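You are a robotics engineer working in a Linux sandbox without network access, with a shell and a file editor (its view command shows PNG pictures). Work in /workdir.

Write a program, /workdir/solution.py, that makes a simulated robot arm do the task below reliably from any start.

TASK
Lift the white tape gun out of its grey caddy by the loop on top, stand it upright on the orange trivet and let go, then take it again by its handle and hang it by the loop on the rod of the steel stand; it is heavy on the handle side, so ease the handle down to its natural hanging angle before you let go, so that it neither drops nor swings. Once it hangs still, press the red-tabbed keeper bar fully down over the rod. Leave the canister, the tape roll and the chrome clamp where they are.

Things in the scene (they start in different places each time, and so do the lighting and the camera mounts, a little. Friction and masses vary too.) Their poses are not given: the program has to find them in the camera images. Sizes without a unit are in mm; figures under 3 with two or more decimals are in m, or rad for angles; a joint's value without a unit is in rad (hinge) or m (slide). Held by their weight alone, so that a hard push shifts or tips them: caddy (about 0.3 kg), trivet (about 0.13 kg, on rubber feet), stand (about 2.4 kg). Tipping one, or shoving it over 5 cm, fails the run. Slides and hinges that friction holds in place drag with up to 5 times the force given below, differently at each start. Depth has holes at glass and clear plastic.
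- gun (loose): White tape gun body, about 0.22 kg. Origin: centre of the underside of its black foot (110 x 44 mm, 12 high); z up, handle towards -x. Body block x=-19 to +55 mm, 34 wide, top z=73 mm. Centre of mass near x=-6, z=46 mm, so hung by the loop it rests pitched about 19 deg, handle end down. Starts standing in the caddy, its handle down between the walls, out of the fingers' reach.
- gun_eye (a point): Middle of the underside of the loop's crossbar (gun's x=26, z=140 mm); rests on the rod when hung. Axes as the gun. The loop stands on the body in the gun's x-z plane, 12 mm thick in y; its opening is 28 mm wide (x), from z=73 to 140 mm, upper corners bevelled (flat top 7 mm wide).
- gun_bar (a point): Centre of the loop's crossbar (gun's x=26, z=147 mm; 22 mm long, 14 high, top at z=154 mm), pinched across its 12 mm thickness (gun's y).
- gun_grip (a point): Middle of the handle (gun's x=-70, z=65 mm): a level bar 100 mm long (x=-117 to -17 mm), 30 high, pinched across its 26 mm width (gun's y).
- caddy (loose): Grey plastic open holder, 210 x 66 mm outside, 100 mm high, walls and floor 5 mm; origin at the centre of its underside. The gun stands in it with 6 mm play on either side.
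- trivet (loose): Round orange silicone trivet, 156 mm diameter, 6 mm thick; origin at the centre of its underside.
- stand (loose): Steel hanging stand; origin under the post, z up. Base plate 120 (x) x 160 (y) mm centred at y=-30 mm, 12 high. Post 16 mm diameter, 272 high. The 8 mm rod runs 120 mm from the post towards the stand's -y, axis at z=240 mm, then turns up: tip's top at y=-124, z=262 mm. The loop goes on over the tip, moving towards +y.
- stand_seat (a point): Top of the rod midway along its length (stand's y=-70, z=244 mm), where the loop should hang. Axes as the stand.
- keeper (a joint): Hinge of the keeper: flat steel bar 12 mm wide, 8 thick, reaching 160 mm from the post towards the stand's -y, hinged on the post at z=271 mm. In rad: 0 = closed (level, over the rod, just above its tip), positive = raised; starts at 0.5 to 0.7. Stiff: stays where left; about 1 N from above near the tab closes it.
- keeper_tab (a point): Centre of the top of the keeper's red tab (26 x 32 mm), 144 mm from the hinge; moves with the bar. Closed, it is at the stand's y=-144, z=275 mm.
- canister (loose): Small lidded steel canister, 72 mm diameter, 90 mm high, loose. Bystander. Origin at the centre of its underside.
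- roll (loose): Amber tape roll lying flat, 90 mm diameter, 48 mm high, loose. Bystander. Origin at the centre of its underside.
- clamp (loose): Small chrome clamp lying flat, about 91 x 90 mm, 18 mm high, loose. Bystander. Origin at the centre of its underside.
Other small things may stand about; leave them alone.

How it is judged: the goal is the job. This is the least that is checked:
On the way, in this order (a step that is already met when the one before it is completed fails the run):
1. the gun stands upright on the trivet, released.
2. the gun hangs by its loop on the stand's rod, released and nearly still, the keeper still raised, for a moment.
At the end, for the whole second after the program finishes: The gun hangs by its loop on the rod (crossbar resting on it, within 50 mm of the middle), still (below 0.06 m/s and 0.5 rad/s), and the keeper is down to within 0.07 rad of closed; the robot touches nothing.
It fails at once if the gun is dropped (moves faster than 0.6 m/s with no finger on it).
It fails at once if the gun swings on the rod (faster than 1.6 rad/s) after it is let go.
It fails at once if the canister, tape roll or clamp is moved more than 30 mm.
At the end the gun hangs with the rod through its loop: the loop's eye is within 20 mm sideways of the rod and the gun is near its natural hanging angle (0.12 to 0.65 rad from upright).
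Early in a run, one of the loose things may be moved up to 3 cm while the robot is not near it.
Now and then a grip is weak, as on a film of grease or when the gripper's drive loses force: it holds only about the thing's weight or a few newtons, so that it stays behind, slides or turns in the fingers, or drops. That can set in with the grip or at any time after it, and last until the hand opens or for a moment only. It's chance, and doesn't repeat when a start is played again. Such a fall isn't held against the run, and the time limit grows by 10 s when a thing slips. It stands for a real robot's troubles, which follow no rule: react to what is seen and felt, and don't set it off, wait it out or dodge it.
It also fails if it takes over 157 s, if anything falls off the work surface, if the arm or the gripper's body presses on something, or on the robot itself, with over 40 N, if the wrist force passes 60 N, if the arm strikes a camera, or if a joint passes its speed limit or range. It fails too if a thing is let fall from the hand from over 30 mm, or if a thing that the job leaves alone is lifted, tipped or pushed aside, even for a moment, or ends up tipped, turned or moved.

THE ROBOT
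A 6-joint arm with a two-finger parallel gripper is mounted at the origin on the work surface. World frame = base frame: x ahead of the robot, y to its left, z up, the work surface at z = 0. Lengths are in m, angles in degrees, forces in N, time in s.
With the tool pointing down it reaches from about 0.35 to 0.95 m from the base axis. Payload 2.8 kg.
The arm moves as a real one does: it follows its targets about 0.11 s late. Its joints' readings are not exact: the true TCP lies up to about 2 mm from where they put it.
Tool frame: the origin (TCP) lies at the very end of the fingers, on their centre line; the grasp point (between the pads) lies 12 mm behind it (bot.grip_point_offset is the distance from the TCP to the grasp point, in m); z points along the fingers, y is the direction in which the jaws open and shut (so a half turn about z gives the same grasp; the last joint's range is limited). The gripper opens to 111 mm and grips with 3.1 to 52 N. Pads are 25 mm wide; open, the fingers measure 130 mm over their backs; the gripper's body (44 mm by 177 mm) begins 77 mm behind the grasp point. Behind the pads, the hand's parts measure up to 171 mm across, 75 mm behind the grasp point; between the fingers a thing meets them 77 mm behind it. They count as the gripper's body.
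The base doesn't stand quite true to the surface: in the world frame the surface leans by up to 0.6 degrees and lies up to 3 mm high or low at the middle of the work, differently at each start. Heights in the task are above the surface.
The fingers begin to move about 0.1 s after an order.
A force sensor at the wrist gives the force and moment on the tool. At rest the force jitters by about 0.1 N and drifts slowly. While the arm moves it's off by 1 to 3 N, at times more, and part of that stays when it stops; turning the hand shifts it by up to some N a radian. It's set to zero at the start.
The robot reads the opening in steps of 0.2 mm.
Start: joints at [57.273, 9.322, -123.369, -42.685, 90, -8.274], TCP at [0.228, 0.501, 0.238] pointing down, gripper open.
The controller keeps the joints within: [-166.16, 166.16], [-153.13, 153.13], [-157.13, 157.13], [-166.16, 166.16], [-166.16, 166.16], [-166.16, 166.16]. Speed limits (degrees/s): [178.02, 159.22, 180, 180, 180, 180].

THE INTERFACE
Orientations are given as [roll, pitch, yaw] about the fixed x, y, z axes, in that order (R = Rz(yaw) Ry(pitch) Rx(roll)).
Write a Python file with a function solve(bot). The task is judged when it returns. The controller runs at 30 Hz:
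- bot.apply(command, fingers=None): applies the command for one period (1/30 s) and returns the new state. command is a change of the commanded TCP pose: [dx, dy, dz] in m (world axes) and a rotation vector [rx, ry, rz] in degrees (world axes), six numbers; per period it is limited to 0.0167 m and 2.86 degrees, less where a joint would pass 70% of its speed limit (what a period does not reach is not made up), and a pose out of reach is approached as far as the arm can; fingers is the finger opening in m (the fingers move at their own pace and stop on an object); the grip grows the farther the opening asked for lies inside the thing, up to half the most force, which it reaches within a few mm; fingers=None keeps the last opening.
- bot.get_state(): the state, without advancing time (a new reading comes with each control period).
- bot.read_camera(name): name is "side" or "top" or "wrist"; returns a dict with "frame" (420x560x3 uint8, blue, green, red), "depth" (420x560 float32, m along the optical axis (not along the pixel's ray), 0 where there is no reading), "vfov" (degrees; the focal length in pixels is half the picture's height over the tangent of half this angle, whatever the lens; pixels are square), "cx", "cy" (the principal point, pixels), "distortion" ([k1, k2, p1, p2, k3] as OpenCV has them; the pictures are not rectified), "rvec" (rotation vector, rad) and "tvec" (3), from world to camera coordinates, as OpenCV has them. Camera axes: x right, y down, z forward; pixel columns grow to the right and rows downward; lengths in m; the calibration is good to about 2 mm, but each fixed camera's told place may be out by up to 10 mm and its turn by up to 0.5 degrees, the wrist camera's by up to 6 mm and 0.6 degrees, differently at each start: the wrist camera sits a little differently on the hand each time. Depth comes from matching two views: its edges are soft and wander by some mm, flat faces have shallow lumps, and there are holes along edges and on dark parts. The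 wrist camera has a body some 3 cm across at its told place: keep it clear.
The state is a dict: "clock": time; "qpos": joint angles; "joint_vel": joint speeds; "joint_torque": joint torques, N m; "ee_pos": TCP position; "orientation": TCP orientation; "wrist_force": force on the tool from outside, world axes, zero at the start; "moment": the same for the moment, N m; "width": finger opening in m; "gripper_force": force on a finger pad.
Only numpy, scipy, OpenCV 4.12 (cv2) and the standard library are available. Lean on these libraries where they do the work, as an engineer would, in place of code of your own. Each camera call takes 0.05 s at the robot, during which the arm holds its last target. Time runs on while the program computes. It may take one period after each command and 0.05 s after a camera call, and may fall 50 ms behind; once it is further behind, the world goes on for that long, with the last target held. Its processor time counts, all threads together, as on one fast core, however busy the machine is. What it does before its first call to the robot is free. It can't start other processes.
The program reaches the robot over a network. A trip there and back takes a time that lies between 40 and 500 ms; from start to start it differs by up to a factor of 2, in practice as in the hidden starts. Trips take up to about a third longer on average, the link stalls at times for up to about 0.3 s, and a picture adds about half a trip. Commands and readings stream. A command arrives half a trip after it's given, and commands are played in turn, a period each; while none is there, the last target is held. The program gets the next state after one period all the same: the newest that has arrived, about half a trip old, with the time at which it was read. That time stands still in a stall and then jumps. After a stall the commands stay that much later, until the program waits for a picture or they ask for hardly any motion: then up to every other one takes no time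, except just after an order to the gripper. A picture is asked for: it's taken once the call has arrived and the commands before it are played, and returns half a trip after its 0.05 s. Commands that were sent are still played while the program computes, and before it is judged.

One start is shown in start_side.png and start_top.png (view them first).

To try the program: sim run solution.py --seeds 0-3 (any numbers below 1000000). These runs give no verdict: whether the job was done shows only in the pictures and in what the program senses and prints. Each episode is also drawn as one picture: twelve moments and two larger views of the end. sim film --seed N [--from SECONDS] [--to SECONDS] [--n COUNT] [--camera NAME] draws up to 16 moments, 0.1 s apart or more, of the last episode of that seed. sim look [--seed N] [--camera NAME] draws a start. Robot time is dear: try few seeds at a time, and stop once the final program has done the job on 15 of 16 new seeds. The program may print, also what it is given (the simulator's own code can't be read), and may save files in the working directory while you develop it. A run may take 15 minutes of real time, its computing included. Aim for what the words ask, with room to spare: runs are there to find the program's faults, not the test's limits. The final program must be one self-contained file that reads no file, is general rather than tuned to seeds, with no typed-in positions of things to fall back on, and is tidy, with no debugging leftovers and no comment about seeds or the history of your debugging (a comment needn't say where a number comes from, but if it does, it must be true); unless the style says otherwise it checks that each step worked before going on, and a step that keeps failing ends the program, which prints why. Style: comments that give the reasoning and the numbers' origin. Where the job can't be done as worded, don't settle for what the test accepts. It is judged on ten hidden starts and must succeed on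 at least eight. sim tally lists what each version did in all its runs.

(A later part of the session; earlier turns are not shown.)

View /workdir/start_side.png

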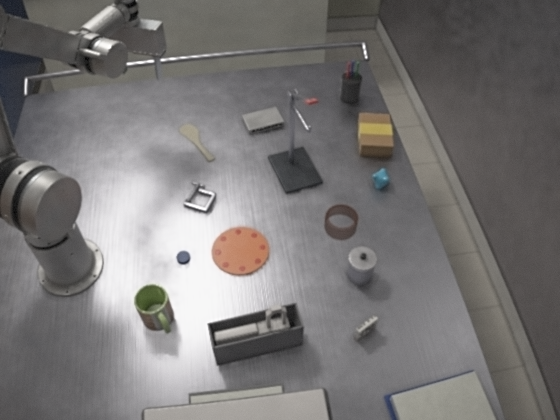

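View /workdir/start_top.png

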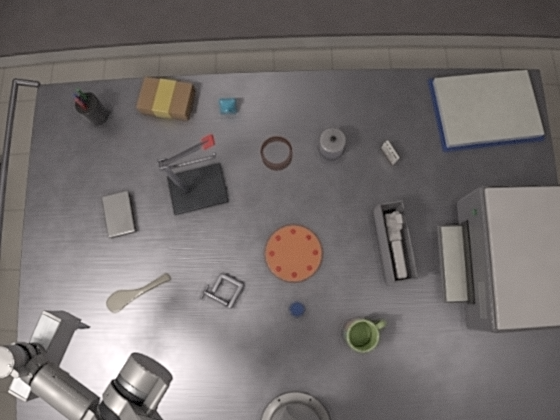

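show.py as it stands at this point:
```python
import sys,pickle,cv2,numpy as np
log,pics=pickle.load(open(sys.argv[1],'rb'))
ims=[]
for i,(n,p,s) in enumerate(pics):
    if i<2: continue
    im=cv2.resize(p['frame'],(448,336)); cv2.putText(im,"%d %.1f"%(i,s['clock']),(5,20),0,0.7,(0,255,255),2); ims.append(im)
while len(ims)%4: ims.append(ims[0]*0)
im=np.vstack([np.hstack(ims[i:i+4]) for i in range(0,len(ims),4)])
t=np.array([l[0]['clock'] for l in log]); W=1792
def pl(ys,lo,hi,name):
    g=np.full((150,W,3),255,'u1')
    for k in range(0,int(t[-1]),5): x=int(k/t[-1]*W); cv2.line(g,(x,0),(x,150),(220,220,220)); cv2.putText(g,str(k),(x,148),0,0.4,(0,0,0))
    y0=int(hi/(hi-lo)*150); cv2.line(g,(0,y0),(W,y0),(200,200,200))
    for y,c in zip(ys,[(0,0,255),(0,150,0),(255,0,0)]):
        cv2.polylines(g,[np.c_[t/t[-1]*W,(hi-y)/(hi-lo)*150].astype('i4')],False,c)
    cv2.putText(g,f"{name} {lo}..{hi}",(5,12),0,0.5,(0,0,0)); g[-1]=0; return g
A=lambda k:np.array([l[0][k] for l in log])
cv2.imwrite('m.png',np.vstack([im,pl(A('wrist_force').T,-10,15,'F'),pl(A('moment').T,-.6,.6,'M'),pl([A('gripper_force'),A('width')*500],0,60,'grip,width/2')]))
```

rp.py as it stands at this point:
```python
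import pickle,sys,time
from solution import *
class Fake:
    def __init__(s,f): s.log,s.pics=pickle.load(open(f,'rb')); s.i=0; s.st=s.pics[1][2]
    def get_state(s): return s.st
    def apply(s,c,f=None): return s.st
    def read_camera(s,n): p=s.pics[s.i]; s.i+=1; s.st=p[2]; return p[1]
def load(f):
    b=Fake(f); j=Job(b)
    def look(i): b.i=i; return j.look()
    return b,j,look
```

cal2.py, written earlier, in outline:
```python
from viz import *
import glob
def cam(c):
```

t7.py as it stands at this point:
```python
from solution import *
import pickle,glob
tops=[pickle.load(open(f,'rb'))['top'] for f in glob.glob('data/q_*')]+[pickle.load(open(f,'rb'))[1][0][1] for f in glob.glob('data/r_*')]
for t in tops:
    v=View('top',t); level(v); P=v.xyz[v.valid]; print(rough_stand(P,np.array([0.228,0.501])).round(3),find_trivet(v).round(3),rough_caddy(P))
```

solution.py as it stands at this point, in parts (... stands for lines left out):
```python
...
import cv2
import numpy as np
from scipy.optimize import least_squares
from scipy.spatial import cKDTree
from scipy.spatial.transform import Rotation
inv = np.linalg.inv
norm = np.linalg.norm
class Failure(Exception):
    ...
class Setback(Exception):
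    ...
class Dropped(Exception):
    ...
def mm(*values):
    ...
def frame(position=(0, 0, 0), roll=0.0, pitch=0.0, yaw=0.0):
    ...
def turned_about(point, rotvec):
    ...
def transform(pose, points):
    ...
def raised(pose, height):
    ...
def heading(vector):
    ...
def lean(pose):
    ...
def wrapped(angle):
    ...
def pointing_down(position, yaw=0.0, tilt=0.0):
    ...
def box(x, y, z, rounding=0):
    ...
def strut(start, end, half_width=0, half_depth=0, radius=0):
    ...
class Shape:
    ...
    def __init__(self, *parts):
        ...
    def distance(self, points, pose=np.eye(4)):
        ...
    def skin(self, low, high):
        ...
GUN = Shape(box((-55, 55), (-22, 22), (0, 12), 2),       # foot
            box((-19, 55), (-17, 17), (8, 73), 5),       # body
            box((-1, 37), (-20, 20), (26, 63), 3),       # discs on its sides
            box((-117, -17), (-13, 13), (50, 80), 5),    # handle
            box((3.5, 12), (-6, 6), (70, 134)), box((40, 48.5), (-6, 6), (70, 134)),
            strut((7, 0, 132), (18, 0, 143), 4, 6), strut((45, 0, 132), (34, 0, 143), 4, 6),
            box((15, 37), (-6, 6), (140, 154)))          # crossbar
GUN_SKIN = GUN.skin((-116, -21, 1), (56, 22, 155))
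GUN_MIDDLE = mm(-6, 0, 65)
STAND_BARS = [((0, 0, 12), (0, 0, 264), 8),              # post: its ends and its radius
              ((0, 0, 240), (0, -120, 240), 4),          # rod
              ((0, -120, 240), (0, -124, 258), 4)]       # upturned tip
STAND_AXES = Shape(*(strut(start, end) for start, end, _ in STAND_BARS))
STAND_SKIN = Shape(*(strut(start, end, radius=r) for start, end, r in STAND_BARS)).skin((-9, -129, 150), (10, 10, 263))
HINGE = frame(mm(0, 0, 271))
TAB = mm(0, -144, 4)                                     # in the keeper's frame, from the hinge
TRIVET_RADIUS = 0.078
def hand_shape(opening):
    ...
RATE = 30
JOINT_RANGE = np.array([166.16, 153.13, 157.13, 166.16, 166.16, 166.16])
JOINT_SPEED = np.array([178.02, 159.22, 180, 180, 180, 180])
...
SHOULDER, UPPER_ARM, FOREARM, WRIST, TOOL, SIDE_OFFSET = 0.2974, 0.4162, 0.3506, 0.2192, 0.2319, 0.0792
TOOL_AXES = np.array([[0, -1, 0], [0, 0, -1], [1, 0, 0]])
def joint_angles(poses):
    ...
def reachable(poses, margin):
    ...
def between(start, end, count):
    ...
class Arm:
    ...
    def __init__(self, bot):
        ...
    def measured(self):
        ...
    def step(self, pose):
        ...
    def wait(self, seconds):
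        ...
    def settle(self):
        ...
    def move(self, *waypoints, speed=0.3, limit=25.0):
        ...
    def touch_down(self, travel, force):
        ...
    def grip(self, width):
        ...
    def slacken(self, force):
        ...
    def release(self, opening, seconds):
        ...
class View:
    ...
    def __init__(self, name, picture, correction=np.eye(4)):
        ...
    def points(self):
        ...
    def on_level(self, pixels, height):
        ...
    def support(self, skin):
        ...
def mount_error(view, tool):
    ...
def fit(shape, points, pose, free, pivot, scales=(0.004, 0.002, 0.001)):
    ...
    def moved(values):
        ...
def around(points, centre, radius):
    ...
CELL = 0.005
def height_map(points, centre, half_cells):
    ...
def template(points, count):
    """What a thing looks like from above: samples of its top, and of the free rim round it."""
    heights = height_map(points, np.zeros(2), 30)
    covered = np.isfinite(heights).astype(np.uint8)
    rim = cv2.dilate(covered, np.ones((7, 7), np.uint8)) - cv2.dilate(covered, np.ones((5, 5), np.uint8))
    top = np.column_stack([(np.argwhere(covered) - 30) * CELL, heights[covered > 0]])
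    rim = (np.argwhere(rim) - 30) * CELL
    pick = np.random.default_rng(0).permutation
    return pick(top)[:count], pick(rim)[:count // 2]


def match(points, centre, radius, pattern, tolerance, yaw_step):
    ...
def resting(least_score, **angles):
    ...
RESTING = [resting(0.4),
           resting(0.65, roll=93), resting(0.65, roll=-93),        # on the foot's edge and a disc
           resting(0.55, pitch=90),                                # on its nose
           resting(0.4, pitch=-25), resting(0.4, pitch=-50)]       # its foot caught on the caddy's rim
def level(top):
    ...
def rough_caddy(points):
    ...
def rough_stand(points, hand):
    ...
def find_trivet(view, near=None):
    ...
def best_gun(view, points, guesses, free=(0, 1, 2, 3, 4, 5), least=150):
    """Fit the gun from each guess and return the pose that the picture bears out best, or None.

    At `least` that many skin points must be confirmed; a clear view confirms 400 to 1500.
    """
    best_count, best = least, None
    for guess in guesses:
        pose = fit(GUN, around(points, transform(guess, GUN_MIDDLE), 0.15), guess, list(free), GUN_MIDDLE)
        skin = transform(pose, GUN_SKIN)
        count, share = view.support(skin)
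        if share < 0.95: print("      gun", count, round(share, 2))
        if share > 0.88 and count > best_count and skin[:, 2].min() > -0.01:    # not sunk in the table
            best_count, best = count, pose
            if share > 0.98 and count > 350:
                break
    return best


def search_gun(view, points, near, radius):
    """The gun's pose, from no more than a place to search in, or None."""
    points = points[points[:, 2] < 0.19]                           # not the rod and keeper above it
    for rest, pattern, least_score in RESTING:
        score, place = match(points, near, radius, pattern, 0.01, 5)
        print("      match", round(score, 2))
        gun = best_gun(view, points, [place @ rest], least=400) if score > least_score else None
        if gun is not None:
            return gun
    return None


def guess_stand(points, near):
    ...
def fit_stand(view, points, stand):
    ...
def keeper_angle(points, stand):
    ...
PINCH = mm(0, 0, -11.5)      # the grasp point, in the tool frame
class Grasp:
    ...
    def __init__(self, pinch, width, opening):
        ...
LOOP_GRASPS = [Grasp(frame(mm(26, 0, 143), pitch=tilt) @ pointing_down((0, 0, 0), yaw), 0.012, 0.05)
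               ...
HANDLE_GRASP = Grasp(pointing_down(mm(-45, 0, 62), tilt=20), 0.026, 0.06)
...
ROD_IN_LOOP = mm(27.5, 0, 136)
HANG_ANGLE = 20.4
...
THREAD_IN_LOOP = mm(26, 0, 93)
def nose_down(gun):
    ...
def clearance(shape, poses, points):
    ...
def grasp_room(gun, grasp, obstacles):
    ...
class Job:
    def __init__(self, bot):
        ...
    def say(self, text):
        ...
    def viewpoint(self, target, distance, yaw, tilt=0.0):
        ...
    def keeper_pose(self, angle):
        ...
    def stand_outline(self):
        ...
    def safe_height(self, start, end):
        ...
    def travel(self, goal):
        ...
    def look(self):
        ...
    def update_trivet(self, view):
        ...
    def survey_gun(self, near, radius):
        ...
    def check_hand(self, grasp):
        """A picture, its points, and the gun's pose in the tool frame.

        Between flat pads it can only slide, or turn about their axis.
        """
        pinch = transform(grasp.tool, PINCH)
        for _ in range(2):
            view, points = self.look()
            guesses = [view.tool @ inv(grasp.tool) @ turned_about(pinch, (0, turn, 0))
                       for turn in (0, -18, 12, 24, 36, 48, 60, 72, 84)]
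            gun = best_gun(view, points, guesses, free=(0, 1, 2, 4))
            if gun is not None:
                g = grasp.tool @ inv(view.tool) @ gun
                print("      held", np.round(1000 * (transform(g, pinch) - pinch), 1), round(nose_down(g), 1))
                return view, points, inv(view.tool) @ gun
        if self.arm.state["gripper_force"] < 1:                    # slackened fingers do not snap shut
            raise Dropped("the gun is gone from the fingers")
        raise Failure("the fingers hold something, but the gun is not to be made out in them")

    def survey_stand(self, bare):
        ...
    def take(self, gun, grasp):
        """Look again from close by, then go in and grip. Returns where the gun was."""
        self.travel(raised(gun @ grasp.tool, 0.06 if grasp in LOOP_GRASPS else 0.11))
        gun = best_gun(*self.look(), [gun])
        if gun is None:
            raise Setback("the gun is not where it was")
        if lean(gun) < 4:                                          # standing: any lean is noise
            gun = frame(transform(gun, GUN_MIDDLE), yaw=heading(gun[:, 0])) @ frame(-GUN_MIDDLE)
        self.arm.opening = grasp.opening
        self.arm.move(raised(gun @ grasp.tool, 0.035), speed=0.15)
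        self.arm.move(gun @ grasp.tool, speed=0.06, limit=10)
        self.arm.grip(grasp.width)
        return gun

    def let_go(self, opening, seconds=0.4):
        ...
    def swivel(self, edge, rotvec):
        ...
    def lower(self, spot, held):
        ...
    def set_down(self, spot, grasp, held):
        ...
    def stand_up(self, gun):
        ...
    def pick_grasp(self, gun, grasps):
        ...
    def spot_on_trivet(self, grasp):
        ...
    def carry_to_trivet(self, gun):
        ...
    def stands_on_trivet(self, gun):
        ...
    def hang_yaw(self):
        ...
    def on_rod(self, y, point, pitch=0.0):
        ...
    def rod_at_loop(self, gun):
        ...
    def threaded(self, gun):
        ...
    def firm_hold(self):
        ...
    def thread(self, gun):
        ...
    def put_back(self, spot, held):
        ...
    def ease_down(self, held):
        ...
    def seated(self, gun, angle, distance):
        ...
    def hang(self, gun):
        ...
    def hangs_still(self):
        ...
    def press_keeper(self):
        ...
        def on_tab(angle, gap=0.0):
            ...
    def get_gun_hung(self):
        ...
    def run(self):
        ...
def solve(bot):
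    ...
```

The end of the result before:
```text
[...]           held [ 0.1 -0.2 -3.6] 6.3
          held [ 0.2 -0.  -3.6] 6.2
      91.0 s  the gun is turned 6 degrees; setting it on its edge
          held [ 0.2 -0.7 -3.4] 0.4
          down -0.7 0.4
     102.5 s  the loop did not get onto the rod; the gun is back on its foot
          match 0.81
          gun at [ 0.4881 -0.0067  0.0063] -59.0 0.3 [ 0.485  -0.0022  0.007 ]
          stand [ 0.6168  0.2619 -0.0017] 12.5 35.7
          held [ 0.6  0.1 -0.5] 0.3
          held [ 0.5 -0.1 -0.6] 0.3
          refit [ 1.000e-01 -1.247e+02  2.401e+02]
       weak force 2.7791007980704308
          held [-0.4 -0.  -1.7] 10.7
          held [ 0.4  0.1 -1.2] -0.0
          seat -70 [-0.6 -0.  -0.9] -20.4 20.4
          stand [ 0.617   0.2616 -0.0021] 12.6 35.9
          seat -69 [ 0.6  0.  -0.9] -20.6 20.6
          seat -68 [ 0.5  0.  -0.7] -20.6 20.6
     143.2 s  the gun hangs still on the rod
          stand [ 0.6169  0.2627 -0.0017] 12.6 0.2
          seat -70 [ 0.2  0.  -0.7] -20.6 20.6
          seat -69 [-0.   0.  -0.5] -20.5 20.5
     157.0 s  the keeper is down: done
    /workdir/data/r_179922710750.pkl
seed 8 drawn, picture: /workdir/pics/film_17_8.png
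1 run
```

```bash
cd /workdir; python3 show.py data/r_179922710750.pkl; python3 -c "
import cv2;i=cv2.imread('m.png');cv2.imwrite('m.png',np.vstack([i[672:1344],i[-450:]]) if (np:=__import__('numpy')) else 0)
import pickle
log,_=pickle.load(open('data/r_179922710750.pkl','rb'))
for s,c,f in log:
    if 78<s['clock']<86 and s['gripper_force']<25: print(round(s['clock'],2),round(s['gripper_force'],1),end='; ')
"
```

View /workdir/m.png

```text
78.03 0.0; 78.09 0.0; 78.12 0.0; 78.13 0.0; 78.14 0.0; 78.17 0.0; 78.21 0.0; 78.31 0.0; 78.32 0.0; 78.35 0.0; 78.38 0.0; 78.43 0.0; 78.47 0.0; 78.48 0.0; 78.52 0.0; 78.55 0.0; 78.6 0.0; 78.63 0.0; 78.67 0.0; 78.71 0.0; 78.74 0.0; 78.74 0.0; 78.78 0.0; 78.81 0.0; 78.86 0.0; 78.89 0.0; 78.93 0.0; 78.97 0.0; 79.0 0.0; 79.01 0.0; 79.04 0.0; 79.08 0.0; 79.13 0.0; 79.17 0.0; 79.21 0.0; 79.24 0.0; 79.28 0.0; 79.31 0.0; 79.34 0.0; 79.37 0.0; 79.4 0.0; 79.43 0.0; 79.44 0.0; 79.47 0.0; 79.51 0.0; 79.55 0.0; 79.58 0.0; 79.62 0.0; 79.67 0.0; 79.7 0.0; 79.74 0.0; 79.78 0.0; 79.79 0.0; 79.81 0.0; 79.84 0.0; 79.88 0.0; 79.92 0.0; 79.96 0.0; 80.01 0.0; 80.04 0.0; 80.07 0.0; 80.1 0.0; 80.13 0.0; 80.17 0.0; 80.2 0.0; 80.23 0.0; 80.23 0.0; 80.24 0.0; 80.28 0.0; 80.31 0.0; 80.39 0.0; 80.42 0.0; 80.45 0.0; 80.48 0.0; 80.53 0.0; 80.57 0.0; 80.58 0.0; 80.61 0.0; 80.64 0.0; 80.7 0.0; 80.73 0.0; 80.76 0.0; 80.78 0.0; 80.82 1.0; 83.62 21.8; 83.64 16.6;
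```

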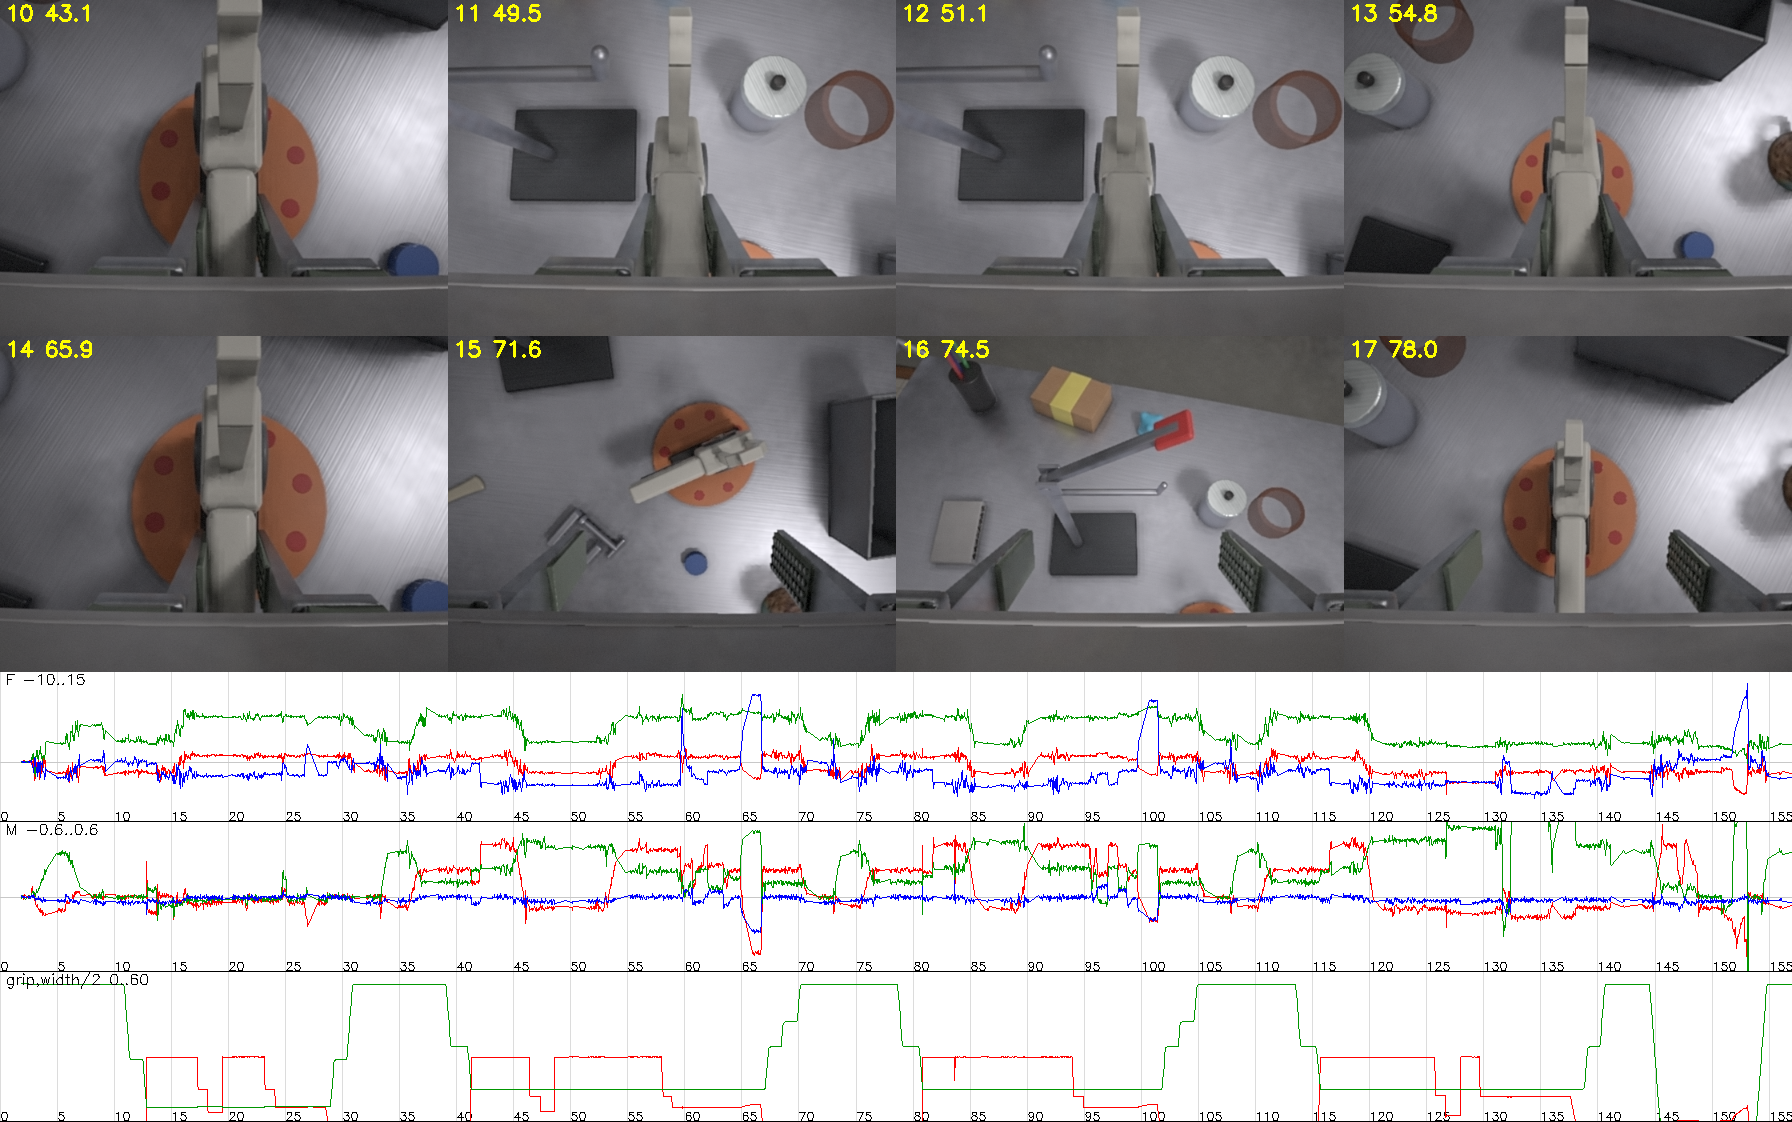

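```bash
cd /workdir; gen(){ cat > td.py <<E

_mv=Arm.move; _st={'done':False}; _step=Arm.step
def step(self,pose):
    if not _st['done'] and self.held_width and ($1):
        _st['done']=True; o=self.opening
        for i in range(9): self.bot.apply(np.zeros(6), self.held_width+0.001)
        print("   injected drop at", self.state['clock'], pose[:3,3].round(3))
    _step(self,pose)
Arm.step=step
E
cat solution.py rec.py td.py > $2; }
gen "pose[2,3]>0.19" d1.py; gen "pose[2,3]>0.27" d2.py; gen "self.held_width>0.02 and pose[1,3]>0.09 and pose[2,3]>0.19" d3.py;  gen "self.held_width>0.02 and pose[1,3]>0.17 and pose[2,3]<0.172" d4.py
i=10; for d in d1 d2 d3 d4; do sim run $d.py --seeds $i | grep -v "stand support\|stand points\|   gun [0-9]\|seat\|  stand \["; i=$((i+1)); done
```

```text
seed 10: ran (49.13 s, 1.68 s of it while the program computed)
  peaks (forces smoothed over 0.04 s; joint_speed as a share of its limit): {'wrist_N': 3.8, 'joint_speed': 0.26}
  printed:
    caddy 0.8025
          match 0.59
          gun at [ 0.5665 -0.3101  0.0054] -14.1 3.7 [0.4965 0.0253 0.0097]
       injected drop at 12.4583 [ 0.593 -0.322  0.192]
      13.5 s  the gun slipped out of the fingers
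          match 0.68
          gun at [ 0.5893 -0.3251  0.0045] -18.6 0.7 [0.4965 0.0253 0.0097]
      18.2 s  the gun is not where it was
          match 0.64
          gun at [ 0.5904 -0.3233  0.0046] -17.7 2.7 [0.4965 0.0253 0.0097]
      22.9 s  the gun is not where it was
          match 0.66
          gun at [ 0.5899 -0.3235  0.0047] -19.5 1.4 [0.4965 0.0253 0.0097]
      27.5 s  the gun is not where it was
          match 0.63
          gun at [ 0.5899 -0.3257  0.0046] -19.5 0.5 [0.4965 0.0253 0.0097]
      32.0 s  the gun is not where it was
          match 0.64
          gun at [ 0.5893 -0.3259  0.0044] -18.8 1.2 [0.4965 0.0253 0.0097]
      36.7 s  the gun is not where it was
          match 0.61
          gun at [ 0.5903 -0.3234  0.0045] -17.9 2.3 [0.4965 0.0253 0.0097]
      41.3 s  the gun is not where it was
          match 0.66
          gun at [ 0.5911 -0.3233  0.0046] -19.1 2.2 [0.4965 0.0253 0.0097]
      45.9 s  the gun is not where it was
    Stopped: the gun is still not hung after eight rounds.
    /workdir/data/r_179922719130.pkl
seed 10 drawn, picture: /workdir/pics/film_18_10.png
1 run
seed 11: ran (77.81 s, 1.44 s of it while the program computed)
  peaks (forces smoothed over 0.04 s; joint_speed as a share of its limit): {'wrist_N': 13.37, 'joint_speed': 0.54}
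  printed:
    caddy 0.8200000000000001
          match 0.62
          gun at [ 0.4883 -0.2871  0.0023] -22.7 1.5 [ 0.5414 -0.0211  0.0016]
       injected drop at 12.8667 [ 0.513 -0.296  0.27 ]
      13.8 s  the gun slipped out of the fingers
          match 0.63
          gun at [ 0.5067 -0.2896  0.0029] -27.7 0.2 [ 0.5416 -0.0211  0.002 ]
          held [ 0.3 -0.7 -0.2] -0.3
          held [ 0.2 -0.6  0. ] -0.1
          down -0.3 0.2
          match 0.85
          gun at [ 0.5418 -0.0186  0.0034] -0.9 0.9 [ 0.5422 -0.0184  0.0039]
      34.6 s  the gun stands on the trivet
          held [ 0.7 -0.4 -0.4] -0.0
          held [ 0.8 -0.3 -0.4] 0.0
          refit [-1.000e-01 -1.244e+02  2.407e+02]
          held [ 0.8 -0.2 -0.4] -0.0
          held [ 1.   0.4 -0.6] -0.2
      63.3 s  the gun hangs still on the rod
      76.1 s  the keeper is down: done
    /workdir/data/r_179922728551.pkl
seed 11 drawn, picture: /workdir/pics/film_19_11.png
1 run
seed 12: ran (124.42 s, 2.88 s of it while the program computed)
  peaks (forces smoothed over 0.04 s; joint_speed as a share of its limit): {'wrist_N': 27.47, 'joint_speed': 0.55}
  printed:
    caddy 0.8500000000000001
          match 0.64
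          gun at [ 0.5031 -0.2399  0.0064] -16.3 1.3 [0.5539 0.0294 0.0087]
          held [-0.2  0.7 -0. ] -0.3
          held [-0.3  0.6 -0. ] -0.2
          down -0.8 0.2
          match 0.82
          gun at [0.5524 0.0328 0.0068] 2.2 1.4 [0.551  0.0329 0.0079]
      27.1 s  the gun stands on the trivet
          held [ 0.6 -0.5 -0.5] -0.2
       injected drop at 38.525 [0.555 0.093 0.198]
      40.0 s  the gun slipped out of the fingers
          match 0.47
          match 0.63
          match 0.84
          gun at [0.5299 0.1881 0.0341] 30.6 101.3 [0.5542 0.0352 0.0071]
      46.0 s  the gun has fallen over; standing it up
          match 0.65
          match 0.36
          match 0.37
          match 0.47
          match 0.53
          gun at [0.5699 0.1379 0.0108] 24.7 13.9 [0.5532 0.0362 0.0068]
          held [-0.2  0.6 -0.1] 0.2
          held [-0.4  0.6 -0.2] 0.3
          down -0.6 0.1
          match 0.81
          gun at [0.5571 0.0342 0.0074] 3.0 1.4 [0.555  0.0341 0.0077]
          held [ 0.4 -0.5 -0.4] -0.2
          held [ 0.6 -0.  -0.4] -0.3
          refit [  -1.2 -125.8  241.6]
          held [ 0.5 -0.5 -0.5] -0.3
          held [ 0.4  0.3 -0.5] -0.4
     110.8 s  the gun hangs still on the rod
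     122.7 s  the keeper is down: done
    /workdir/data/r_179922743980.pkl
seed 12 drawn, picture: /workdir/pics/film_20_12.png
1 run
seed 13: ran (66.36 s, 1.92 s of it while the program computed)
  peaks (forces smoothed over 0.04 s; joint_speed as a share of its limit): {'wrist_N': 11.33, 'joint_speed': 0.55}
  printed:
    caddy 0.835
          match 0.64
          gun at [ 0.5591 -0.2457  0.0026] -12.6 1.2 [0.5433 0.0342 0.0045]
          held [-0.3  0.4 -0. ] -0.1
          held [-0.3 -0.3 -0.1] 0.2
          down 0.1 0.3
          match 0.85
          gun at [0.5362 0.0278 0.0046] 5.0 0.5 [0.5355 0.0283 0.0048]
      24.4 s  the gun stands on the trivet
          held [-0.7 -0.5  0. ] -0.0
          held [-0.8 -0.6  0.1] 0.0
          refit [  -1.2 -124.1  241.1]
          held [-0.8 -0.5  0. ] -0.0
          held [-0.9 -0.1  0.1] -0.2
      52.6 s  the gun hangs still on the rod
      64.3 s  the keeper is down: done
    /workdir/data/r_179922752538.pkl
seed 13 drawn, picture: /workdir/pics/film_21_13.png
1 run
```

```bash
cd /workdir; cat > t9.py <<'E'
from rp import *
from cal2 import plot
b,j,look=load('data/r_179922719130.pkl'); ims=[]; pl=[]
g0=frame((0.59,-0.324,0.0046),yaw=-18.6)
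for i in (5,6,8):
    v,P=look(i); g=fit(GUN,around(P,transform(g0,GUN_MIDDLE),0.15),g0,[0,1,2,3,4,5],GUN_MIDDLE)
    print(g[:3,3].round(4),Rotation.from_matrix(g[:3,:3]).as_euler('xyz',degrees=True).round(1),v.support(transform(g,GUN_SKIN)),v.support(transform(g0,GUN_SKIN)))
    im=b.pics[i][1]['frame'].copy(); L=transform(inv(v.camera),transform(g,GUN_SKIN)); px=cv2.projectPoints(L,np.zeros(3),np.zeros(3),*v.lens)[0][:,0]
    nearest = cv2.erode(np.where(v.valid, v.depth, 9).astype(np.float32), np.ones((9, 9), np.uint8))
    for p,z in zip(px,L[:,2]):
        c,r=p.round().astype(int)
        if 0<=r<420 and 0<=c<560 and v.valid[r,c] and nearest[r,c]>z+0.008: im[r,c]=(0,0,255)
    ims.append(im); G=transform(inv(g),P); pl.append(np.vstack([plot(G[G[:,2]>0.02],(0,1),((-150,130),(-60,60)),2),plot(G[abs(G[:,0]+0.02)<0.075],(1,2),((-140,140),(-10,170)),2)]))
cv2.imwrite('m.png',np.vstack([np.hstack(ims),np.hstack(pl)]))
E
python3 t9.py
```

View /workdir/m.png

```text
caddy 0.8025
stand points 155 153
[ 0.5897 -0.3237  0.0045] [  1.9   0.4 -17. ] (np.int64(677), np.float64(0.9985250737463127)) (np.int64(620), np.float64(0.988835725677831))
[ 0.5959 -0.3297  0.0042] [ -1.1   0.4 -17.6] (np.int64(561), np.float64(0.8189781021897811)) (np.int64(477), np.float64(0.8548387096774194))
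[ 0.5972 -0.3261  0.0043] [  2.    0.4 -19.2] (np.int64(586), np.float64(0.7951153324287653)) (np.int64(468), np.float64(0.9322709163346613))
```

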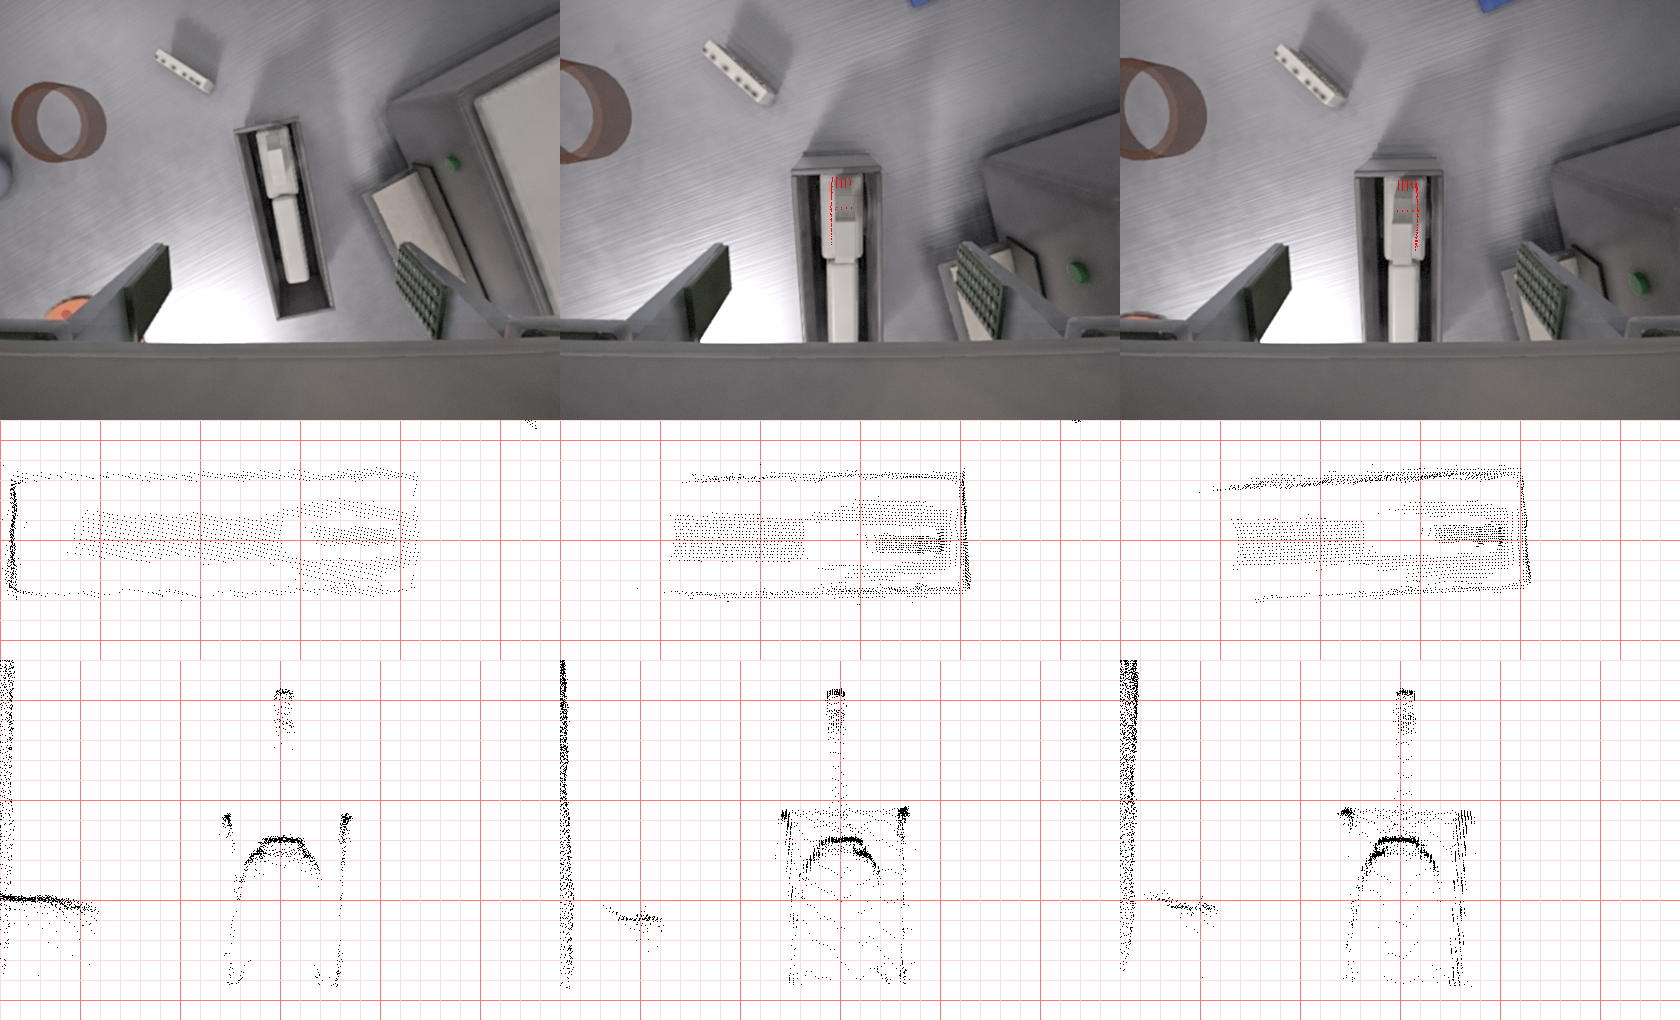

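```bash
cd /workdir; cp solution.py old.py; python3 - <<'E'
s=open('solution.py').read()
def sub(a,b):
    global s
    assert a in s,a
    s=s.replace(a,b)
sub('''        pose = fit(GUN, around(points, transform(guess, GUN_MIDDLE), 0.15), guess, list(free), GUN_MIDDLE)
''','''        near = around(points, transform(guess, GUN_MIDDLE), 0.15)
        if lean(guess) < 30:       # only its top faces and loop: lower down, a caddy wall could pass for it
            near = near[transform(inv(guess), near)[:, 2] > 0.063]
        pose = fit(GUN, near, guess, list(free), GUN_MIDDLE)
''')
sub('''            gun = frame(transform(gun, GUN_MIDDLE), yaw=heading(gun[:, 0])) @ frame(-GUN_MIDDLE)
''','''            pinch = transform(grasp.tool, PINCH)
            gun = frame(transform(gun, pinch), yaw=heading(gun[:, 0])) @ frame(-pinch)
''')
sub("        self.arm.opening = grasp.opening\n","        print('      take', np.round(gun[:3, 3], 4), round(heading(gun[:, 0]), 1))\n        self.arm.opening = grasp.opening\n")
open('solution.py','w').write(s)
E
cat > t10.py <<'E'
from rp import *
import glob,old,io,contextlib
for f in sorted(glob.glob('data/r_*'))[4:]:
    out=[]
    with contextlib.redirect_stdout(io.StringIO()):
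        b,j,look=load(f)
        if len(b.pics)<5: continue
        for a in ((3,5,7) if '719130' in f else (3,)):
          v,P=look(a); v2,P2=look(a+1); s=''
          for M in (old,sys.modules['solution']):
            g=M.search_gun(v,P,j.caddy,0.12); h=M.best_gun(v2,P2,[g])
            s+= ' | None' if h is None else ' | %s dyaw %4.1f lean %.1f %.1f sh %.2f %.2f'%((transform(inv(g)@h,mm(26,0,147))*1000-[26,0,147]).round(1),heading(h[:,0])-heading(g[:,0]),lean(g),lean(h),v.support(transform(g,GUN_SKIN))[1],v2.support(transform(h,GUN_SKIN))[1])
          out.append(s)
    for s in out: print(f[-10:-4],s)
E
python3 t10.py
```

```text
658912  | [ 1.2  0.6 -0.3] dyaw  1.1 lean 0.4 1.2 sh 0.99 0.97 | [ 0.8 -1.9 -0.3] dyaw  0.9 lean 0.6 0.6 sh 0.99 1.00
675400  | [-0.1 -3.5 -0.1] dyaw  0.5 lean 0.5 1.0 sh 1.00 0.99 | [-0.2 -2.  -0.1] dyaw  0.2 lean 0.6 0.6 sh 1.00 1.00
675608  | [ 0.3  4.3 -0.5] dyaw -0.1 lean 1.5 0.7 sh 1.00 0.97 | [ 0.   1.1 -0.1] dyaw -0.4 lean 0.8 0.5 sh 1.00 0.97
675615  | [ 0.  -1.2 -0.1] dyaw  0.6 lean 0.6 0.6 sh 1.00 1.00 | [ 0.5 -2.  -0.2] dyaw  0.6 lean 0.7 0.7 sh 1.00 1.00
676173  | [ 0.2 -0.8  0.7] dyaw  0.5 lean 1.3 1.3 sh 1.00 1.00 | [ 0.1 -1.6  0.6] dyaw -0.1 lean 1.0 1.2 sh 1.00 1.00
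685015  | [ 1.  -3.2  0.2] dyaw  1.3 lean 0.4 1.1 sh 1.00 0.98 | [ 0.6 -3.4  0.2] dyaw -0.2 lean 0.4 1.3 sh 1.00 0.98
710750  | [ 1.2  3.5 -0.4] dyaw  0.2 lean 0.9 1.2 sh 1.00 0.99 | [ 0.5  1.  -0.4] dyaw  0.2 lean 1.2 1.1 sh 1.00 0.98
Traceback (most recent call last):
  File "/workdir/t10.py", line 11, in <module>
    g=M.search_gun(v,P,j.caddy,0.12); h=M.best_gun(v2,P2,[g])
                                        ~~~~~~~~~~^^^^^^^^^^^
  File "/workdir/old.py", line 538, in best_gun
    pose = fit(GUN, around(points, transform(guess, GUN_MIDDLE), 0.15), guess, list(free), GUN_MIDDLE)
                                   ~~~~~~~~~^^^^^^^^^^^^^^^^^^^
  File "/workdir/old.py", line 55, in transform
    return points @ pose[:3, :3].T + pose[:3, 3]
                    ~~~~^^^^^^^^
TypeError: 'NoneType' object is not subscriptable
```

```bash
cd /workdir; cat > t10.py <<'E'
from rp import *
import glob,old,io,contextlib
for f in sorted(glob.glob('data/r_*'))[4:]:
    out=[]
    with contextlib.redirect_stdout(io.StringIO()):
        b,j,look=load(f)
        if len(b.pics)<5: continue
        for a in ((3,5,7,9,11) if '719130' in f else (3,)):
          v,P=look(a); v2,P2=look(a+1); s=''
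          for M in (old,sys.modules['solution']):
            R=[]
            for k in range(4):
              g=M.search_gun(v,P,j.caddy+[k*0.0013,-k*0.0017,0],0.1); h=None if g is None else M.best_gun(v2,P2,[g])
              if h is not None: R.append(np.r_[abs(transform(inv(g)@h,mm(26,0,147))*1000-[26,0,147]),abs(heading(h[:,0])-heading(g[:,0])),lean(g),lean(h),100-100*v.support(transform(g,GUN_SKIN))[1],100-100*v2.support(transform(h,GUN_SKIN))[1]])
            s+=' | %d %s'%(len(R),np.max(R,0).round(1) if R else '')
          out.append(s)
    for s in out: print(f[-10:-4],s)
E
python3 t10.py
```

```text
658912  | 4 [1.3 0.8 0.3 1.1 0.5 1.2 1.  3. ] | 4 [1.  2.1 0.4 1.2 0.8 0.8 1.  0. ]
675400  | 4 [4.7 3.5 0.2 0.7 1.5 1.  7.4 1.1] | 4 [0.6 3.5 0.2 0.6 0.6 1.4 0.  1.7]
675608  | 4 [0.3 4.9 0.5 2.1 1.7 1.4 1.5 4.6] | 4 [0.2 1.1 0.1 0.4 0.8 0.5 0.1 3.2]
675615  | 3 [0.3 1.2 0.1 0.6 0.6 1.7 0.  4.8] | 3 [0.5 2.  0.2 0.6 0.7 0.7 0.  0. ]
676173  | 4 [0.4 1.7 0.8 2.  1.3 1.3 0.4 0. ] | 4 [0.3 3.  0.6 1.8 1.5 1.2 0.5 0. ]
685015  | 4 [1.4 3.3 0.2 1.3 2.5 1.2 0.6 5. ] | 4 [1.1 3.7 0.2 1.3 0.5 1.6 0.4 2.9]
710750  | 4 [1.2 3.9 0.5 0.5 1.3 1.2 0.1 1.5] | 4 [0.8 1.4 0.5 0.2 1.2 1.3 0.  2.1]
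719130  | 4 [3.  1.6 0.9 2.5 3.4 1.6 4.3 0.4] | 4 [0.4 4.2 0.5 0.9 1.5 1.9 0.3 0.6]
719130  | 0  | 0 
719130  | 0  | 0 
719130  | 0  | 1 [0.5 1.4 0.7 1.5 1.3 1.6 0.  3.4]
719130  | 0  | 0 
728551  | 4 [1.  3.  0.3 1.2 1.5 0.4 0.5 1.4] | 4 [0.8 1.8 0.2 0.8 0.9 0.2 0.1 0.1]
743980  | 4 [0.5 2.9 0.4 2.2 1.7 0.6 1.7 0.8] | 4 [0.4 4.2 0.5 2.  2.  1.  2.5 0.3]
752538  | 4 [0.5 4.8 0.3 1.4 1.9 1.4 1.7 4.1] | 4 [0.7 5.1 0.1 1.7 1.5 1.4 0.9 5.3]
```

```bash
cd /workdir; cat > t11.py <<'E'
from rp import *
for f,a in (('data/r_179922719130.pkl',5),('data/r_179922719130.pkl',7),('data/r_179922675615.pkl',3)):
    b,j,look=load(f); v,P=look(a); v2,P2=look(a+1); P=P[P[:,2]<0.19]
    def show(t,g,v): print(t,transform(g,mm(26,0,147)).round(4),Rotation.from_matrix(g[:3,:3]).as_euler('xyz',degrees=True).round(1),np.round(v.support(transform(g,GUN_SKIN)),2))
    def ft(P,g):
        n=around(P,transform(g,GUN_MIDDLE),0.15); n=n[transform(inv(g),n)[:,2]>0.063]; return fit(GUN,n,g,[0,1,2,3,4,5],GUN_MIDDLE)
    for k in range(4):
        rest,pat,_=RESTING[0]; sc,pl=match(P,j.caddy+[k*0.0013,-k*0.0017,0],0.1,pat,0.01,5); show('m %.2f'%sc,pl@rest,v); g=ft(P,pl@rest); show('    fit',g,v); show('    close',ft(P2,g),v2)
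E
python3 t11.py
```

```text
caddy 0.8025
stand points 155 153
m 0.73 [ 0.6159 -0.3333  0.15  ] [  0.   0. -15.] [514.     0.92]
    fit [ 0.6148 -0.3334  0.1513] [  0.2   0.4 -17. ] [694.   1.]
    close [ 0.6238 -0.3358  0.1511] [ -0.8   0.3 -17.3] [573.    0.8]
m 0.70 [ 0.6172 -0.335   0.15  ] [  0.   0. -15.] [496.     0.85]
    fit [ 0.6137 -0.3365  0.1513] [  2.3   0.3 -17. ] [697.   1.]
    close [ 0.6228 -0.3398  0.151 ] [  1.7   0.3 -17.7] [546.    0.8]
m 0.68 [ 0.6135 -0.3317  0.15  ] [  0.   0. -15.] [509.     0.95]
    fit [ 0.6154 -0.3321  0.1514] [ -0.7   0.3 -18.6] [681.     0.99]
    close [ 0.6238 -0.3359  0.1512] [ -0.8   0.2 -17.3] [565.    0.8]
m 0.71 [ 0.6148 -0.3334  0.15  ] [  0.   0. -15.] [503.     0.88]
    fit [ 0.6154 -0.3321  0.1514] [ -0.7   0.3 -18.6] [681.     0.99]
    close [ 0.6238 -0.3359  0.1512] [ -0.8   0.2 -17.3] [565.    0.8]
caddy 0.8025
stand points 155 153
m 0.65 [ 0.6151 -0.3359  0.15  ] [  0.   0. -20.] [600.     0.99]
    fit [ 0.6195 -0.3407  0.1511] [  3.1   0.3 -17.8] [654.     0.85]
    close [ 0.6218 -0.3397  0.1512] [  1.9   0.3 -19.4] [537.    0.8]
m 0.64 [ 0.6164 -0.3326  0.15  ] [  0.   0. -20.] [532.     0.94]
    fit [ 0.6158 -0.332   0.151 ] [ -1.6   0.4 -19. ] [660.     0.96]
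    close [ 0.6233 -0.3354  0.1512] [ -0.8   0.2 -18.6] [559.     0.81]
m 0.65 [ 0.6177 -0.3343  0.15  ] [  0.   0. -20.] [501.   1.]
    fit [ 0.6158 -0.3321  0.1509] [ -1.4   0.5 -18.8] [669.     0.96]
    close [ 0.6233 -0.3351  0.1512] [ -1.1   0.2 -18.9] [551.    0.8]
m 0.67 [ 0.619 -0.336  0.15 ] [  0.   0. -20.] [518.   1.]
    fit [ 0.6195 -0.3407  0.1511] [  3.1   0.3 -17.8] [652.     0.85]
    close [ 0.6218 -0.3397  0.1512] [  1.9   0.3 -19.4] [537.    0.8]
caddy 0.865
stand points 131 112
m 0.56 [ 0.512 -0.305  0.15 ] [0. 0. 0.] [814.     0.99]
    fit [ 0.5107 -0.3023  0.1474] [ 0.4 -0.5  2.8] [796.   1.]
    close [ 0.5112 -0.3043  0.1472] [ 0.6 -0.4  3.4] [637.   1.]
m 0.58 [ 0.4004 -0.2934  0.15  ] [  0.   0. 165.] [4.49e+02 4.20e-01]
    fit [ 0.3932 -0.3014  0.153 ] [  1.5   1.3 169.7] [5.29e+02 4.10e-01]
    close [ 0.4035 -0.3622  0.1301] [-37.2   9.8 179.8] [3.95e+02 3.30e-01]
m 0.56 [ 0.5096 -0.3084  0.15  ] [0. 0. 0.] [745.     0.82]
    fit [ 0.5108 -0.3023  0.1474] [ 0.4 -0.5  2.8] [799.   1.]
    close [ 0.5112 -0.3043  0.1472] [ 0.6 -0.4  3.4] [637.   1.]
m 0.56 [ 0.5109 -0.3051  0.15  ] [0. 0. 0.] [807.     0.99]
    fit [ 0.5107 -0.3023  0.1474] [ 0.4 -0.5  2.8] [796.   1.]
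    close [ 0.5112 -0.3043  0.1472] [ 0.6 -0.4  3.4] [637.   1.]
```

```bash
cd /workdir; python3 - <<'E'
s=open('solution.py').read()
def sub(a,b):
    global s
    assert a in s,a
    s=s.replace(a,b)
sub('''        near = around(points, transform(guess, GUN_MIDDLE), 0.15)
        if lean(guess) < 30:       # only its top faces and loop: lower down, a caddy wall could pass for it
            near = near[transform(inv(guess), near)[:, 2] > 0.063]
        pose = fit(GUN, near, guess, list(free), GUN_MIDDLE)
''','''        pose = fit(GUN, around(points, transform(guess, GUN_MIDDLE), 0.15), guess, list(free), GUN_MIDDLE)
''')
sub('''        if lean(gun) < 4:                                          # standing: any lean is noise
            pinch = transform(grasp.tool, PINCH)
            gun = frame(transform(gun, pinch), yaw=heading(gun[:, 0])) @ frame(-pinch)
''','')
sub("gun = best_gun(*self.look(), [gun])","gun = loose_gun(*self.look(), gun)")
sub("gun = best_gun(view, points, [place @ rest], least=400) if","gun = loose_gun(view, points, place @ rest) if")
sub("def search_gun(",'''def loose_gun(view, points, guess):
    """The pose of the gun at rest near `guess`, or None. Unless it clearly leans, it is taken as level."""
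    if lean(guess) > 5:
        return best_gun(view, points, [guess], least=350)
    # Below the caddy's rim only what is inside the gun's outline counts: a wall could pass for a face.
    x, y, z = transform(inv(guess), points).T
    points = points[(z > 0.102) | ((z > 0.06) & (np.abs(y) < 0.019) & (x > -0.111) & (x < 0.048))]
    upright = best_gun(view, points, [guess], free=(0, 1, 2, 5), least=350)
    leaning = best_gun(view, points, [guess if upright is None else upright], least=350)
    return leaning if upright is None or (leaning is not None and lean(leaning) > 5) else upright


def search_gun(''')
sub('''    """What a thing looks like from above: samples of its top, and of the free rim round it."""''',
'''    """What a thing looks like from above: samples of its top, and of the free rim round it.

    The highest few are counted twice more, as they (the loop) tell its front from its back.
    """''')
sub("    return pick(top)[:count], pick(rim)[:count // 2]","    peak = top[np.argsort(top[:, 2])[-count // 10:]]\n    return np.vstack([pick(top)[:count], peak, peak]), pick(rim)[:count // 2]")
open('solution.py','w').write(s)
E
sed -i 's/for M in (old,sys.modules\[.solution.\]):/for M in (sys.modules["solution"],):/; s/M.best_gun(v2,P2,\[g\])/M.loose_gun(v2,P2,g)/; s/range(4)/range(8)/' t10.py; python3 t10.py;  python3 t7.py | grep caddy | tr '\n' ' '; python3 - <<'E'
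from rp import *
for f,idx,c in (('data/r_179922658912.pkl',(6,8,12),(0.5,0)),('data/r_179922743980.pkl',range(7,20),(0.55,0.1))):
  b,j,look=load(f)
  for i in idx:
    v,P=look(i)
    if v.camera[2,3]<0.4 or lean(v.tool)<175: continue
    g=search_gun(v,P,np.r_[c,0],0.16); print(i,None if g is None else (g[:3,3].round(4),round(heading(g[:,0])),round(lean(g),1)))
E
```

```text
658912  | 8 [0.5 1.4 0.4 1.3 0.  0.  0.9 0. ]
675400  | 8 [1.7 2.9 0.1 0.6 0.  0.  0.1 0. ]
675608  | 8 [0.8 1.7 0.3 1.6 0.  0.  1.8 0.3]
675615  | 8 [0.4 1.4 0.2 1.9 0.  0.  0.  0. ]
676173  | 8 [0.4 2.2 0.3 1.8 0.  0.  1.  0. ]
685015  | 8 [1.  1.7 0.1 1.2 0.  0.  0.9 0. ]
710750  | 8 [0.4 1.1 0.6 0.7 0.  0.  0.2 0.1]
719130  | 8 [0.4 0.6 0.5 0.9 0.  0.  0.  1. ]
719130  | 8 [0.5 1.4 0.6 1.8 0.  0.  0.6 4.4]
719130  | 8 [0.4 1.8 0.2 1.7 0.  0.  2.  0.4]
719130  | 8 [0.5 0.9 0.6 0.4 0.  0.  0.2 0.8]
719130  | 8 [1.1 0.6 0.5 2.2 0.  0.  0.  5.5]
728551  | 8 [0.4 1.4 0.2 0.7 0.  0.  0.  0.9]
743980  | 8 [0.7 0.7 0.2 2.7 0.  0.  0.1 0.7]
752538  | 8 [1.3 0.8 0.2 2.9 0.  0.  0.8 0. ]
caddy 0.8198275862068966 caddy 0.8456896551724138 caddy 0.8327586206896551 caddy 0.8198275862068966 caddy 0.8068965517241379 caddy 0.8198275862068966 caddy 0.8068965517241379 caddy 0.8068965517241379 caddy 0.8198275862068966 caddy 0.8068965517241379 caddy 0.8586206896551724 caddy 0.8448275862068966 caddy 0.7810344827586208 caddy 0.8068965517241379 caddy 0.8327586206896551 caddy 0.8073275862068966 caddy 0.8456896551724138 caddy 0.8189655172413792 caddy 0.8456896551724138 caddy 0.8456896551724138
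stand points 162 98
      match 0.37
      match 0.75
      gun 1102 0.47
      match 0.9
6 (array([0.523 , 0.0332, 0.0301]), -56, np.float64(99.0))
      match 0.86
8 (array([ 0.4651, -0.0061,  0.0054]), -54, np.float64(0.0))
      match 0.83
12 (array([0.482 , 0.0052, 0.0053]), -59, np.float64(0.0))
caddy 0.8189655172413792
stand points 201 201
      match 0.84
7 (array([0.552 , 0.0336, 0.0065]), 4, np.float64(0.0))
      match 0.46
      gun 798 0.29
      gun 317 0.13
      match 0.68
      gun 1188 0.63
      match 0.84
13 (array([0.5301, 0.1883, 0.0341]), 31, np.float64(101.1))
      match 0.62
      gun 459 0.75
15 (array([0.5701, 0.1379, 0.0108]), 25, np.float64(14.1))
      match 0.84
19 (array([0.5561, 0.0348, 0.0069]), 2, np.float64(0.0))
```

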